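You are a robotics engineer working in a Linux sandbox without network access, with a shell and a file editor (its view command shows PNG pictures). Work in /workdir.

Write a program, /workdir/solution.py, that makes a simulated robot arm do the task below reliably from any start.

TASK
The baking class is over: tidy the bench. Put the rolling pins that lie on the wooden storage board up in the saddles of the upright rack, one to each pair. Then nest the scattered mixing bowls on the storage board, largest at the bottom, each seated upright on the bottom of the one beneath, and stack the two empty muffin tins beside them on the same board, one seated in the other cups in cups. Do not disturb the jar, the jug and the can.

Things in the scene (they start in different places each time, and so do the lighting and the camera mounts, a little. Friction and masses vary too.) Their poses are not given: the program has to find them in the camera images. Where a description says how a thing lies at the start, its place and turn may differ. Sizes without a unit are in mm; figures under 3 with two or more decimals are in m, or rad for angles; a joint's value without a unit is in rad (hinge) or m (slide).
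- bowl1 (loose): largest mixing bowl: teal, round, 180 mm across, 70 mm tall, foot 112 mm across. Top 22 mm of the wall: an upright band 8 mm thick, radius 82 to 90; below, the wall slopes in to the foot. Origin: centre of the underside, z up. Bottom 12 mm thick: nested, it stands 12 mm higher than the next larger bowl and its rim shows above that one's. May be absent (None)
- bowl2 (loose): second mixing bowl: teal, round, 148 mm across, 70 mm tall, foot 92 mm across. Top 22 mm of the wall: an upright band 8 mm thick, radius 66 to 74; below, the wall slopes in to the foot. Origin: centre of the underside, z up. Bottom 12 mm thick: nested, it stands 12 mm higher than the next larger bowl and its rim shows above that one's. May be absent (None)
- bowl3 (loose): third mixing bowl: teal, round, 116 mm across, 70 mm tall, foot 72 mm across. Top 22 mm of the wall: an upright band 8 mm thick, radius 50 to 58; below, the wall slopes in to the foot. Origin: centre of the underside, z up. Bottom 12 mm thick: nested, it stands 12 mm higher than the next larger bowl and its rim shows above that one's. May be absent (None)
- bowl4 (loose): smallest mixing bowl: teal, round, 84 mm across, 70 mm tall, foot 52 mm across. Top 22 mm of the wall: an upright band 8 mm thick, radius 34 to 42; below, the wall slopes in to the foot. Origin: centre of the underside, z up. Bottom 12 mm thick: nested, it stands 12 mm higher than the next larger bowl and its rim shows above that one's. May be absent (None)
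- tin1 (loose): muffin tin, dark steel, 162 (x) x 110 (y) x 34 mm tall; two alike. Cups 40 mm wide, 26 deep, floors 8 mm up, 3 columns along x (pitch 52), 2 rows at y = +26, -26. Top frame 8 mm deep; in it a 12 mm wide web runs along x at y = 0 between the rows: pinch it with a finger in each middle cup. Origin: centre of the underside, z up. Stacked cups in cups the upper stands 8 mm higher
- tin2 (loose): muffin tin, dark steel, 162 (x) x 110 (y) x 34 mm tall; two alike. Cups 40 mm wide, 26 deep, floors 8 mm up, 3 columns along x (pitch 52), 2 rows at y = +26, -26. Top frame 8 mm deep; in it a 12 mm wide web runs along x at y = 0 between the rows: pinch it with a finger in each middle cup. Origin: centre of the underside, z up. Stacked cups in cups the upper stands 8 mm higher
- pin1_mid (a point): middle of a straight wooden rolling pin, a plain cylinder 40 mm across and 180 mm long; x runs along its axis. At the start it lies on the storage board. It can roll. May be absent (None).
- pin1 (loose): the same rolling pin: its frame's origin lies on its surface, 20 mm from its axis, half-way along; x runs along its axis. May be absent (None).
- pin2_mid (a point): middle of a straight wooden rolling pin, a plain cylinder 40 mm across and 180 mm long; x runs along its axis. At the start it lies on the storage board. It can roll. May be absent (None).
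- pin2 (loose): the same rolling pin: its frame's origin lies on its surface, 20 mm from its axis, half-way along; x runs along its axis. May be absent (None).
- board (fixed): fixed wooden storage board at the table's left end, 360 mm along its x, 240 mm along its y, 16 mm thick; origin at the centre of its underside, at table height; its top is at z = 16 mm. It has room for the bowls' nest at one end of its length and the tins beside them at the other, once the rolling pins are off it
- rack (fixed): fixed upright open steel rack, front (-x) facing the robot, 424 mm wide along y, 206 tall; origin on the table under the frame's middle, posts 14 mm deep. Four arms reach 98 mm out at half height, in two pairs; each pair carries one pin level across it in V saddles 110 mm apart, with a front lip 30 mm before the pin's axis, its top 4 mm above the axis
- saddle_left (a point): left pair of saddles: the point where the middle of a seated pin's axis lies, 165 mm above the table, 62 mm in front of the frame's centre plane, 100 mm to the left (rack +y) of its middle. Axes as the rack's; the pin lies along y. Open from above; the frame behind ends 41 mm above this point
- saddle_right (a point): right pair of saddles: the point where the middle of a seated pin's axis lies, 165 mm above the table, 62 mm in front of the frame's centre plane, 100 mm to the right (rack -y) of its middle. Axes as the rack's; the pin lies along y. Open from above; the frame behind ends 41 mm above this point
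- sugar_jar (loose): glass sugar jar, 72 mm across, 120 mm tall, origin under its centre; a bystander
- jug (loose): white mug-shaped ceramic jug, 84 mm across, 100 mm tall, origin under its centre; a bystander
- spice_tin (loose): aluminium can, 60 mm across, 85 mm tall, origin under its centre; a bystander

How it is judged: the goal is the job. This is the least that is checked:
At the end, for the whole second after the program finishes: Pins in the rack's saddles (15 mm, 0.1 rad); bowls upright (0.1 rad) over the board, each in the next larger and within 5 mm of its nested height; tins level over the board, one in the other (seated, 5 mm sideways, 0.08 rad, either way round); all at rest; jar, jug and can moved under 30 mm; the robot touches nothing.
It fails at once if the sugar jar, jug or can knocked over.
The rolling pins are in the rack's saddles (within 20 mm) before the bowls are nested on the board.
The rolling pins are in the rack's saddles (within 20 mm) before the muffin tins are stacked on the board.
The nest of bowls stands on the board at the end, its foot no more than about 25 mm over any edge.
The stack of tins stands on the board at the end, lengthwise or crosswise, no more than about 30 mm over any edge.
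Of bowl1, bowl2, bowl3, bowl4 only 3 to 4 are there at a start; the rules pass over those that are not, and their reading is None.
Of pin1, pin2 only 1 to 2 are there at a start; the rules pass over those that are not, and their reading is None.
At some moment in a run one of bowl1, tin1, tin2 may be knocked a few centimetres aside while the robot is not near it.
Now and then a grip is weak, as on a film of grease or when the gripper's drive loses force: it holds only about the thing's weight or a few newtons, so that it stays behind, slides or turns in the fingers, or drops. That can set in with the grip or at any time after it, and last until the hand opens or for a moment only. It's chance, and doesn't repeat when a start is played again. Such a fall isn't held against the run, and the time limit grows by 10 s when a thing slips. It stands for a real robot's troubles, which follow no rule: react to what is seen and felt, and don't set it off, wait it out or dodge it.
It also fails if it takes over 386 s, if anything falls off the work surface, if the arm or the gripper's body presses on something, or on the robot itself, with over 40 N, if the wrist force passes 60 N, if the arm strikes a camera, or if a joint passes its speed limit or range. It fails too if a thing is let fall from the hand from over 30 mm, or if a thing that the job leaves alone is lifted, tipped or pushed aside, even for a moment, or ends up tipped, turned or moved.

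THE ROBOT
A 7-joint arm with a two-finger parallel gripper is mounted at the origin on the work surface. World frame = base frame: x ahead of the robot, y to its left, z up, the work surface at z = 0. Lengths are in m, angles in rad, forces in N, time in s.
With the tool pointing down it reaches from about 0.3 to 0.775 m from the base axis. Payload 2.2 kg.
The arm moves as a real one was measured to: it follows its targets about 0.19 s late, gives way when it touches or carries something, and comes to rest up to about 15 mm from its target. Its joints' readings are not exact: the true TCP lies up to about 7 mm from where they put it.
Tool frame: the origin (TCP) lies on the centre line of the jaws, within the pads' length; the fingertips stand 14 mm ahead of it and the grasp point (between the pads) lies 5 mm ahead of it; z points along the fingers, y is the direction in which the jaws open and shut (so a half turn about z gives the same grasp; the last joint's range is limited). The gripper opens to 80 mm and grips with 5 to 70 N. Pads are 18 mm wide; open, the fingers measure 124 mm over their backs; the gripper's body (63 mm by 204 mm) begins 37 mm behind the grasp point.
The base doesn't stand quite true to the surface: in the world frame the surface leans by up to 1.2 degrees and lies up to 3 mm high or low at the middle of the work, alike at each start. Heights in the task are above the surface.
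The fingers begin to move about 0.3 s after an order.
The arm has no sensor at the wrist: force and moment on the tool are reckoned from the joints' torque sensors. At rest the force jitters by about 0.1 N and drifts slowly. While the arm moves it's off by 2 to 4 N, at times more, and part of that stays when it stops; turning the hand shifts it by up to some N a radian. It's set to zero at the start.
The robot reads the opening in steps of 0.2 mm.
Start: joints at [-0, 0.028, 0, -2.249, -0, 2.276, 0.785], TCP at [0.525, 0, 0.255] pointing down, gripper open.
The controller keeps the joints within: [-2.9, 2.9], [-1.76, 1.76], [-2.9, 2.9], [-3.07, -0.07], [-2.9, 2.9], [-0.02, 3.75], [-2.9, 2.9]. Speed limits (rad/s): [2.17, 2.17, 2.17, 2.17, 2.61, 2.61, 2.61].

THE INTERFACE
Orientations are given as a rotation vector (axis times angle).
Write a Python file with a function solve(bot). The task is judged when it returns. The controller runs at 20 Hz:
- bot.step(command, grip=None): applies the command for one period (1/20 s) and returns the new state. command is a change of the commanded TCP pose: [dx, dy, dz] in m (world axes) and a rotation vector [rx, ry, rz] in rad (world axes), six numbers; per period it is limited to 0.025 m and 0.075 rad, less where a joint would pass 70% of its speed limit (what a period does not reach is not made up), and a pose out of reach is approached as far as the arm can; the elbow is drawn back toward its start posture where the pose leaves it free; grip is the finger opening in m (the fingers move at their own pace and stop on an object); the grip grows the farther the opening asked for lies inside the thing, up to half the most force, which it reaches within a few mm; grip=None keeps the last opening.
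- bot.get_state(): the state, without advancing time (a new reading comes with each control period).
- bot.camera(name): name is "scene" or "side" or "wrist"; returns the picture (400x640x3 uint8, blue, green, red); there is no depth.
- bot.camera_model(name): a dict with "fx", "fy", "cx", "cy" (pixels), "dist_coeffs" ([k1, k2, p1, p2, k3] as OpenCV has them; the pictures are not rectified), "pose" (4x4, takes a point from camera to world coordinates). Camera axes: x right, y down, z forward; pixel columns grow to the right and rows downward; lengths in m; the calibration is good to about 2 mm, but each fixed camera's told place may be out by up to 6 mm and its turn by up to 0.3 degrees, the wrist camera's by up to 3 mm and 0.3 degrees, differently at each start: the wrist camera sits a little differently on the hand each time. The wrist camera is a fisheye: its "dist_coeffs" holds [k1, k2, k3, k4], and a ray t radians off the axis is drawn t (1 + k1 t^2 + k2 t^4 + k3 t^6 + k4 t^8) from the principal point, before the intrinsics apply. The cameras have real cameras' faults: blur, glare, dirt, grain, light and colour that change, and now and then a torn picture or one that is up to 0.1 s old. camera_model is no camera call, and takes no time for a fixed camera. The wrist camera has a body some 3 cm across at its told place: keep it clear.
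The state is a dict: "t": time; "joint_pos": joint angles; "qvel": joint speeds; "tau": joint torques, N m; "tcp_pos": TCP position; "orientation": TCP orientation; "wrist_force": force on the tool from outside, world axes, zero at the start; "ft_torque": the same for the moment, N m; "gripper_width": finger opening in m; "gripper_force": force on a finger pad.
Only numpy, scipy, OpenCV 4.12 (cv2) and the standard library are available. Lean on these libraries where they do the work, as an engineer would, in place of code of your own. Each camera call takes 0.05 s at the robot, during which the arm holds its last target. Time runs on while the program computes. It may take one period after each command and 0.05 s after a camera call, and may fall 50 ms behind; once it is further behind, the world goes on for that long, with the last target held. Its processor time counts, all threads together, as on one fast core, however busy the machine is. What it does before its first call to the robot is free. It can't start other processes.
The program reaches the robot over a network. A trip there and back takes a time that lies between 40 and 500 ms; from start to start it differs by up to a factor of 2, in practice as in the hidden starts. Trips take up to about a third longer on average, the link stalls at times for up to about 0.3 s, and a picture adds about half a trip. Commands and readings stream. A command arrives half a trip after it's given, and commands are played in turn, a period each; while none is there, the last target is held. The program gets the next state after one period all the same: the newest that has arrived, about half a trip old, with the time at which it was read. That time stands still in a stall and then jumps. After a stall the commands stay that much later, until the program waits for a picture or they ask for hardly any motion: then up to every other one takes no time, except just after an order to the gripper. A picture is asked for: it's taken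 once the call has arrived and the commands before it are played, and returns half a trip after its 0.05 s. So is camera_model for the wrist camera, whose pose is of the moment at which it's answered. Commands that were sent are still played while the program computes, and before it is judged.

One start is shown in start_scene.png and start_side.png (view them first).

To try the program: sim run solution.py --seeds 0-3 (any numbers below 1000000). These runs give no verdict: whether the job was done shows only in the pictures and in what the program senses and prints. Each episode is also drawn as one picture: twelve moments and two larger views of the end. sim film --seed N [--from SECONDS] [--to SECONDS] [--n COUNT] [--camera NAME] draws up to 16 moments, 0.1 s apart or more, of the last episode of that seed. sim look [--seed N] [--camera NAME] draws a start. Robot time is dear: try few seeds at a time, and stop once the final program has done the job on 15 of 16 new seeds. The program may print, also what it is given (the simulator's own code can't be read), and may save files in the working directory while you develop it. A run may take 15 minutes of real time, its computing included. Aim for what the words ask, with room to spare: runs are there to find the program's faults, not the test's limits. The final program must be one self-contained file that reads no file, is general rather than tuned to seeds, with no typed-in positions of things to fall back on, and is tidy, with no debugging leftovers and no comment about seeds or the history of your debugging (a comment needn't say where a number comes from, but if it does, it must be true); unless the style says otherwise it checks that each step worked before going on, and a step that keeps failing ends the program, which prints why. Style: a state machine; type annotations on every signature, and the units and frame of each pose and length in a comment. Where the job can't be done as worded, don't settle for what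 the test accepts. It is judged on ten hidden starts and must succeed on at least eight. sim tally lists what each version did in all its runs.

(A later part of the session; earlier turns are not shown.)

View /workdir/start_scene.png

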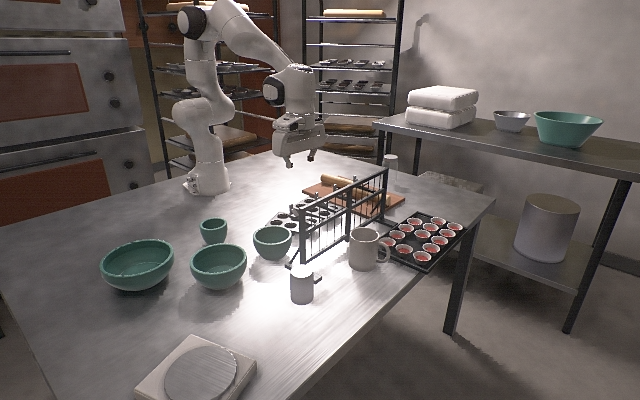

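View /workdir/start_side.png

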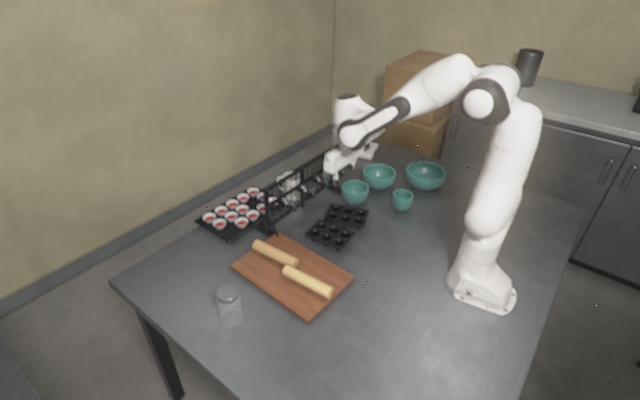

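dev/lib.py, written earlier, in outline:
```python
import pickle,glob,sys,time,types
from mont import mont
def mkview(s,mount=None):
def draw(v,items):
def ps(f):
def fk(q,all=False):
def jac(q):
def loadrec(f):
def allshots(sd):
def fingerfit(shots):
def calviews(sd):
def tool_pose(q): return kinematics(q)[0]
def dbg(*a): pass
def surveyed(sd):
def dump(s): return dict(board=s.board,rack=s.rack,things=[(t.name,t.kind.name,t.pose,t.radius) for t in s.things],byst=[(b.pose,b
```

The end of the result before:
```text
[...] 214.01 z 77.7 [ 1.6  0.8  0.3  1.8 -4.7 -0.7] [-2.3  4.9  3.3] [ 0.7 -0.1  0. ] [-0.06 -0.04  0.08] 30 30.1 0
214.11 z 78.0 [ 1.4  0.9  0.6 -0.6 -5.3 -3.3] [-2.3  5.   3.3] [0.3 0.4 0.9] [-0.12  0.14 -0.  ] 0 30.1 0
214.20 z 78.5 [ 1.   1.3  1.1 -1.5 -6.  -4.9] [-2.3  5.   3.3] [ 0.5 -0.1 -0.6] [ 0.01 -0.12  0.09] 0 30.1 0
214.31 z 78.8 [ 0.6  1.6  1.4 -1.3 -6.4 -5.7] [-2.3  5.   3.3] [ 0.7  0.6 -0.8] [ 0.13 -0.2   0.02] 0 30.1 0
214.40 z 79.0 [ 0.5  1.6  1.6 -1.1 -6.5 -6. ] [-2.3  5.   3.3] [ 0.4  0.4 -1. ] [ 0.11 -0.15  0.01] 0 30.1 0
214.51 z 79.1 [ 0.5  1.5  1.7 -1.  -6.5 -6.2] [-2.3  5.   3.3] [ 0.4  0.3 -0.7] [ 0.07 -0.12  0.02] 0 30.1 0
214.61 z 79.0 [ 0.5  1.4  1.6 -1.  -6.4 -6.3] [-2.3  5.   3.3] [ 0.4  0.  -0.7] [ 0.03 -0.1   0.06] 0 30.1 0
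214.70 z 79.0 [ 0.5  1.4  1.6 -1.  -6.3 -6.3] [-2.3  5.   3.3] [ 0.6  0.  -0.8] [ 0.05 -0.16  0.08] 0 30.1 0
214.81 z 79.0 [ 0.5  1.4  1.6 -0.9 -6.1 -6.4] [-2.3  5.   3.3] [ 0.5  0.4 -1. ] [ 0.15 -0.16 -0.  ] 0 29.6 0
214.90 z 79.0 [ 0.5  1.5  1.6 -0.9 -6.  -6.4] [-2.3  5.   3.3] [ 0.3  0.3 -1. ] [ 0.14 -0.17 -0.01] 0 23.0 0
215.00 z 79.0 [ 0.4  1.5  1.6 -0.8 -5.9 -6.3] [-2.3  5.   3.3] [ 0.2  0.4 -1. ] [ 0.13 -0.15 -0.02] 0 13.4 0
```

View /workdir/pics/part_0_38.png

```bash
cd /workdir/dev; export OMP_NUM_THREADS=1; python3 - <<'E'
from lib import *
d=pickle.load(open(f'/workdir/data/r_38.pkl','rb'));L=d['log']
for g,o,s in [l for l in L if 177<l[2]['t']<215][::12]:
    P=tool_pose(s['joint_pos']+JOINT_OFFSETS);print('%.1f'%s['t'],s['joint_pos'].round(2),to_coordinates(P).round(2),s['wrist_force'].round(1))
E
```

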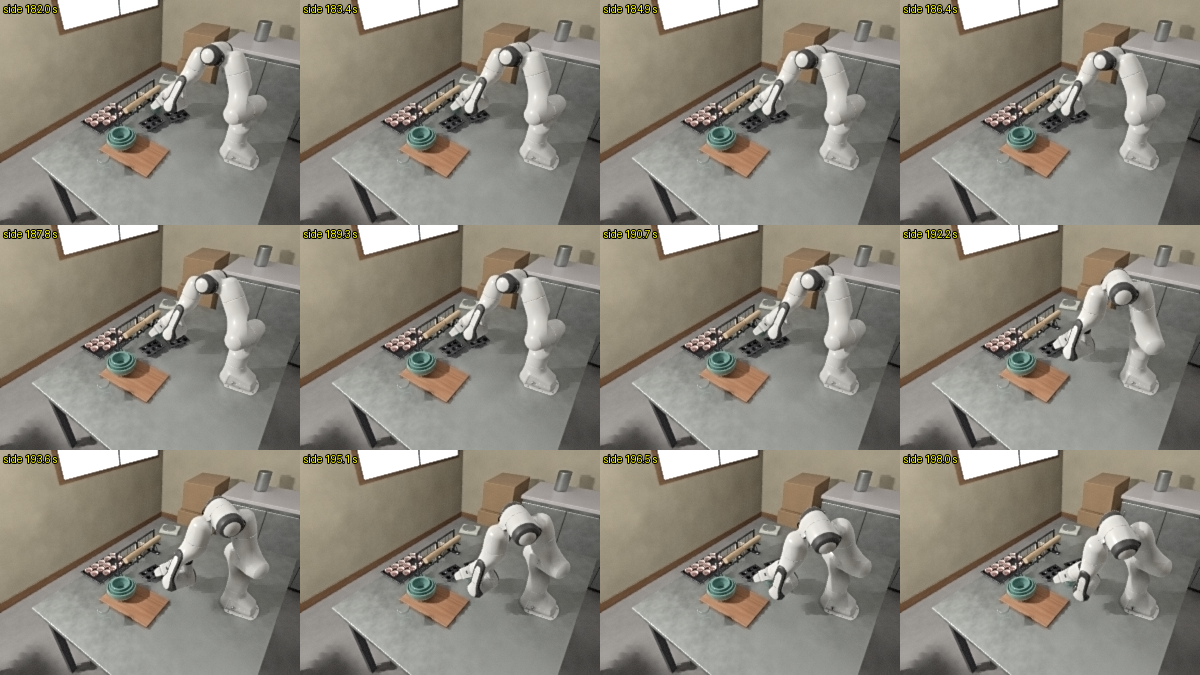

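```text
178.4 [-0.11  0.29 -0.04 -1.89  0.05  2.18 -2.53] [ 0.61 -0.08  0.25  0.02 -0.    3.13] [-0.5  1.7 -1.1]
179.0 [-0.11  0.28 -0.04 -1.93  0.05  2.25 -2.53] [ 0.61 -0.07  0.25  0.01 -0.04  3.13] [0.9 1.2 1.3]
179.6 [-0.13  0.21  0.03 -2.27  0.18  2.84 -2.64] [ 0.6  -0.06  0.21  0.01 -0.37  3.14] [-0.4  1.8  0.3]
180.2 [-0.53  0.32  0.52 -2.46  0.36  3.4  -2.84] [ 0.58 -0.04  0.18 -0.   -0.65  3.14] [-0.4  1.2  1.2]
180.8 [-0.48  0.54  0.43 -2.41  0.22  3.57 -2.78] [ 0.58 -0.04  0.1   0.01 -0.66  3.15] [-1.1  1.9 -0.3]
181.4 [-0.43  0.54  0.37 -2.41  0.14  3.58 -2.7 ] [ 0.58 -0.04  0.1   0.01 -0.66  3.15] [-1.   2.3  0.1]
182.0 [-0.38  0.54  0.31 -2.41  0.09  3.62 -2.64] [ 0.58 -0.04  0.11 -0.   -0.7   3.14] [-0.9  2.7 -1.1]
182.6 [-0.35  0.54  0.26 -2.41  0.04  3.63 -2.59] [ 0.58 -0.04  0.1  -0.   -0.7   3.14] [ 0.2  1.7 -0.9]
183.2 [-0.33  0.54  0.24 -2.41  0.02  3.63 -2.56] [ 0.58 -0.04  0.1  -0.   -0.7   3.14] [-0.1  1.4 -0.9]
183.8 [-0.33  0.56  0.24 -2.39  0.02  3.63 -2.56] [ 0.59 -0.04  0.1   0.   -0.7   3.14] [-0.7  0.5 -0.6]
184.4 [-0.31  0.58  0.22 -2.37  0.02  3.63 -2.56] [ 0.59 -0.04  0.09 -0.   -0.7   3.14] [-1.2  1.2  0.7]
185.0 [-0.28  0.64  0.21 -2.31  0.02  3.64 -2.56] [ 0.6  -0.04  0.08 -0.   -0.7   3.14] [-0.7  1.8 -0.9]
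185.6 [-0.28  0.66  0.2  -2.29  0.02  3.64 -2.56] [ 0.61 -0.04  0.07 -0.   -0.7   3.14] [-0.3  1.5 -0.3]
186.2 [-0.28  0.66  0.2  -2.29  0.02  3.64 -2.56] [ 0.61 -0.04  0.07 -0.   -0.7   3.14] [-0.7  1.5 -0. ]
186.8 [-0.28  0.67  0.2  -2.29  0.02  3.64 -2.56] [ 0.61 -0.04  0.07 -0.   -0.7   3.14] [-0.7  1.1 -0.5]
187.4 [-0.28  0.67  0.2  -2.29  0.02  3.64 -2.56] [ 0.61 -0.04  0.07 -0.   -0.7   3.14] [-0.8  1.  -1.3]
188.0 [-0.28  0.61  0.2  -2.35  0.01  3.65 -2.54] [ 0.6  -0.04  0.09 -0.   -0.7   3.14] [-1.   1.4 -1.4]
189.2 [-0.28  0.6   0.2  -2.35  0.01  3.65 -2.54] [ 0.6  -0.04  0.09 -0.   -0.7   3.14] [-1.   1.  -1.1]
189.7 [-0.3   0.53  0.2  -2.42 -0.01  3.65 -2.52] [ 0.58 -0.04  0.11 -0.01 -0.71  3.14] [-0.7  1.5 -0.4]
191.0 [-0.31  0.49  0.21 -2.48 -0.01  3.65 -2.52] [ 0.57 -0.04  0.11 -0.01 -0.7   3.14] [-1.2  1.9  0.1]
191.6 [-0.14  0.42  0.18 -2.57  0.23  3.69 -2.51] [ 0.54 -0.01  0.12 -0.07 -0.68  3.03] [ 0.8  1.5 -1.6]
192.2 [ 0.68  0.35 -0.16 -2.7   0.94  3.73 -2.43] [ 0.44  0.07  0.12 -0.25 -0.64  2.77] [-0.7  1.5 -0. ]
192.8 [ 1.01  0.35 -0.27 -2.7   1.28  3.73 -2.43] [ 0.4   0.11  0.12 -0.32 -0.64  2.65] [ 0.8  1.8 -1.1]
193.7 [ 1.04  0.36 -0.31 -2.7   1.28  3.72 -2.43] [ 0.4   0.11  0.13 -0.33 -0.64  2.65] [-0.1  0.9 -1.3]
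194.3 [ 1.07  0.44 -0.34 -2.72  1.14  3.71 -2.24] [ 0.4   0.1   0.1  -0.33 -0.63  2.64] [-0.5  1.3 -1.5]
194.9 [ 1.13  0.47 -0.41 -2.72  1.1   3.7  -2.18] [ 0.4   0.11  0.1  -0.33 -0.64  2.64] [-0.4  2.6 -1.1]
195.5 [ 1.21  0.5  -0.48 -2.71  1.09  3.63 -2.15] [ 0.4   0.11  0.09 -0.33 -0.61  2.65] [-0.4  1.8 -1.6]
196.1 [ 1.28  0.53 -0.54 -2.71  1.07  3.6  -2.11] [ 0.41  0.11  0.09 -0.33 -0.62  2.64] [-0.9  2.4 -0.3]
196.7 [ 1.29  0.57 -0.56 -2.72  0.96  3.6  -1.99] [ 0.41  0.11  0.08 -0.33 -0.62  2.65] [ 0.6  1.4 -1.8]
197.3 [ 1.3   0.6  -0.58 -2.72  0.88  3.61 -1.9 ] [ 0.41  0.11  0.07 -0.33 -0.62  2.65] [-1.7  1.8  3.2]
198.0 [ 1.36  0.62 -0.63 -2.74  0.84  3.6  -1.84] [ 0.41  0.11  0.07 -0.33 -0.64  2.65] [-0.3  2.6 -0.1]
198.6 [ 1.39  0.63 -0.67 -2.75  0.79  3.59 -1.79] [ 0.41  0.11  0.07 -0.33 -0.64  2.65] [-0.3  2.3 -0.4]
199.2 [ 1.53  0.62 -0.78 -2.78  0.78  3.52 -1.77] [ 0.4   0.11  0.08 -0.34 -0.63  2.66] [-0.   2.2 -0.2]
199.9 [ 1.87  0.6  -1.   -2.85  0.89  3.39 -1.78] [ 0.38  0.13  0.11 -0.33 -0.63  2.65] [ 0.8  1.  -0.6]
200.5 [ 1.91  0.5  -1.15 -2.84  0.98  3.27 -1.67] [ 0.38  0.11  0.12 -0.28 -0.51  2.3 ] [-0.5  1.   0.9]
201.1 [ 2.01  0.45 -1.44 -2.8   1.04  2.96 -1.32] [ 0.38  0.09  0.13 -0.15 -0.31  1.69] [0.8 1.1 0. ]
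201.7 [ 2.21  0.69 -1.92 -2.67  0.88  2.33 -0.75] [ 0.4   0.09  0.22 -0.03 -0.13  1.11] [0.7 0.1 0.2]
202.3 [ 2.16  0.73 -1.99 -2.58  0.8   2.13 -0.47] [ 0.41  0.08  0.25 -0.01 -0.06  0.83] [ 1.3  0.8 -0.3]
203.6 [ 2.17  0.71 -2.01 -2.58  0.77  2.13 -0.45] [ 0.41  0.08  0.25 -0.01 -0.05  0.82] [ 0.6 -0.3 -0.1]
204.2 [ 2.25  0.71 -2.02 -2.63  0.8   2.17 -0.42] [ 0.39  0.09  0.24 -0.   -0.05  0.81] [ 0.6 -0.6  0.9]
204.7 [ 2.01  0.49 -1.53 -2.76  0.97  2.62 -0.42] [ 0.36  0.09  0.11 -0.06 -0.06  0.79] [-0.1  0.2 -1.6]
205.3 [ 1.95  0.37 -1.49 -2.76  0.92  2.7  -0.41] [ 0.37  0.1   0.11 -0.01 -0.07  0.8 ] [ 0.1 -0.3 -0.2]
206.0 [ 1.95  0.33 -1.49 -2.77  0.85  2.73 -0.36] [ 0.37  0.11  0.11 -0.01 -0.07  0.8 ] [ 0.2 -0.8 -0.5]
206.6 [ 1.81  0.25 -1.41 -2.75  0.73  2.74 -0.29] [ 0.37  0.1   0.11  0.01 -0.03  0.78] [ 1.4 -1.  -0.7]
207.2 [ 1.79  0.21 -1.41 -2.75  0.64  2.74 -0.23] [ 0.37  0.1   0.11  0.02 -0.01  0.78] [ 1.4 -0.4 -0.1]
207.8 [ 1.75  0.17 -1.38 -2.75  0.54  2.76 -0.16] [ 0.37  0.1   0.11  0.01 -0.01  0.78] [ 1.6 -0.   0.1]
208.3 [ 1.58  0.16 -1.22 -2.75  0.44  2.79 -0.08] [ 0.37  0.1   0.1  -0.02 -0.01  0.79] [0.6 0.3 0.4]
208.9 [ 1.36  0.15 -1.   -2.76  0.38  2.82 -0.04] [ 0.37  0.1   0.09 -0.03 -0.    0.8 ] [ 1.1 -0.3  0.5]
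209.6 [ 1.17  0.13 -0.83 -2.76  0.29  2.83  0.03] [ 0.37  0.1   0.09 -0.03 -0.    0.8 ] [-0.4 -0.1  0.3]
210.2 [ 0.99  0.09 -0.67 -2.76  0.27  2.84  0.04] [ 0.37  0.11  0.09  0.01 -0.    0.78] [-0.5  0.1 -0.8]
210.8 [ 0.86  0.08 -0.55 -2.77  0.25  2.84  0.05] [ 0.37  0.11  0.09  0.02 -0.    0.79] [ 0.7  0.1 -0.1]
211.3 [ 0.74  0.1  -0.42 -2.77  0.26  2.87  0.05] [ 0.37  0.11  0.08  0.02 -0.01  0.78] [1.3 0.1 0.5]
212.0 [ 0.64  0.13 -0.31 -2.76  0.28  2.89  0.04] [ 0.37  0.11  0.08  0.02 -0.    0.78] [0.2 0.2 0.5]
212.5 [ 0.57  0.13 -0.26 -2.76  0.27  2.9   0.04] [ 0.37  0.11  0.08  0.02 -0.01  0.79] [ 0.6  0.3 -0.2]
213.2 [ 0.52  0.13 -0.21 -2.76  0.24  2.91  0.05] [ 0.37  0.1   0.08  0.02 -0.01  0.79] [ 0.4  0.6 -0.1]
213.8 [ 0.48  0.12 -0.18 -2.77  0.2   2.91  0.09] [ 0.37  0.11  0.08  0.01 -0.01  0.79] [ 0.7 -0.5 -0.9]
214.3 [ 0.45  0.11 -0.15 -2.77  0.16  2.91  0.13] [ 0.37  0.11  0.08  0.01 -0.02  0.78] [ 0.4  0.4 -0.8]
215.0 [ 0.42  0.11 -0.12 -2.77  0.15  2.91  0.13] [ 0.37  0.11  0.08  0.01 -0.01  0.78] [ 0.3  0.4 -1. ]
```

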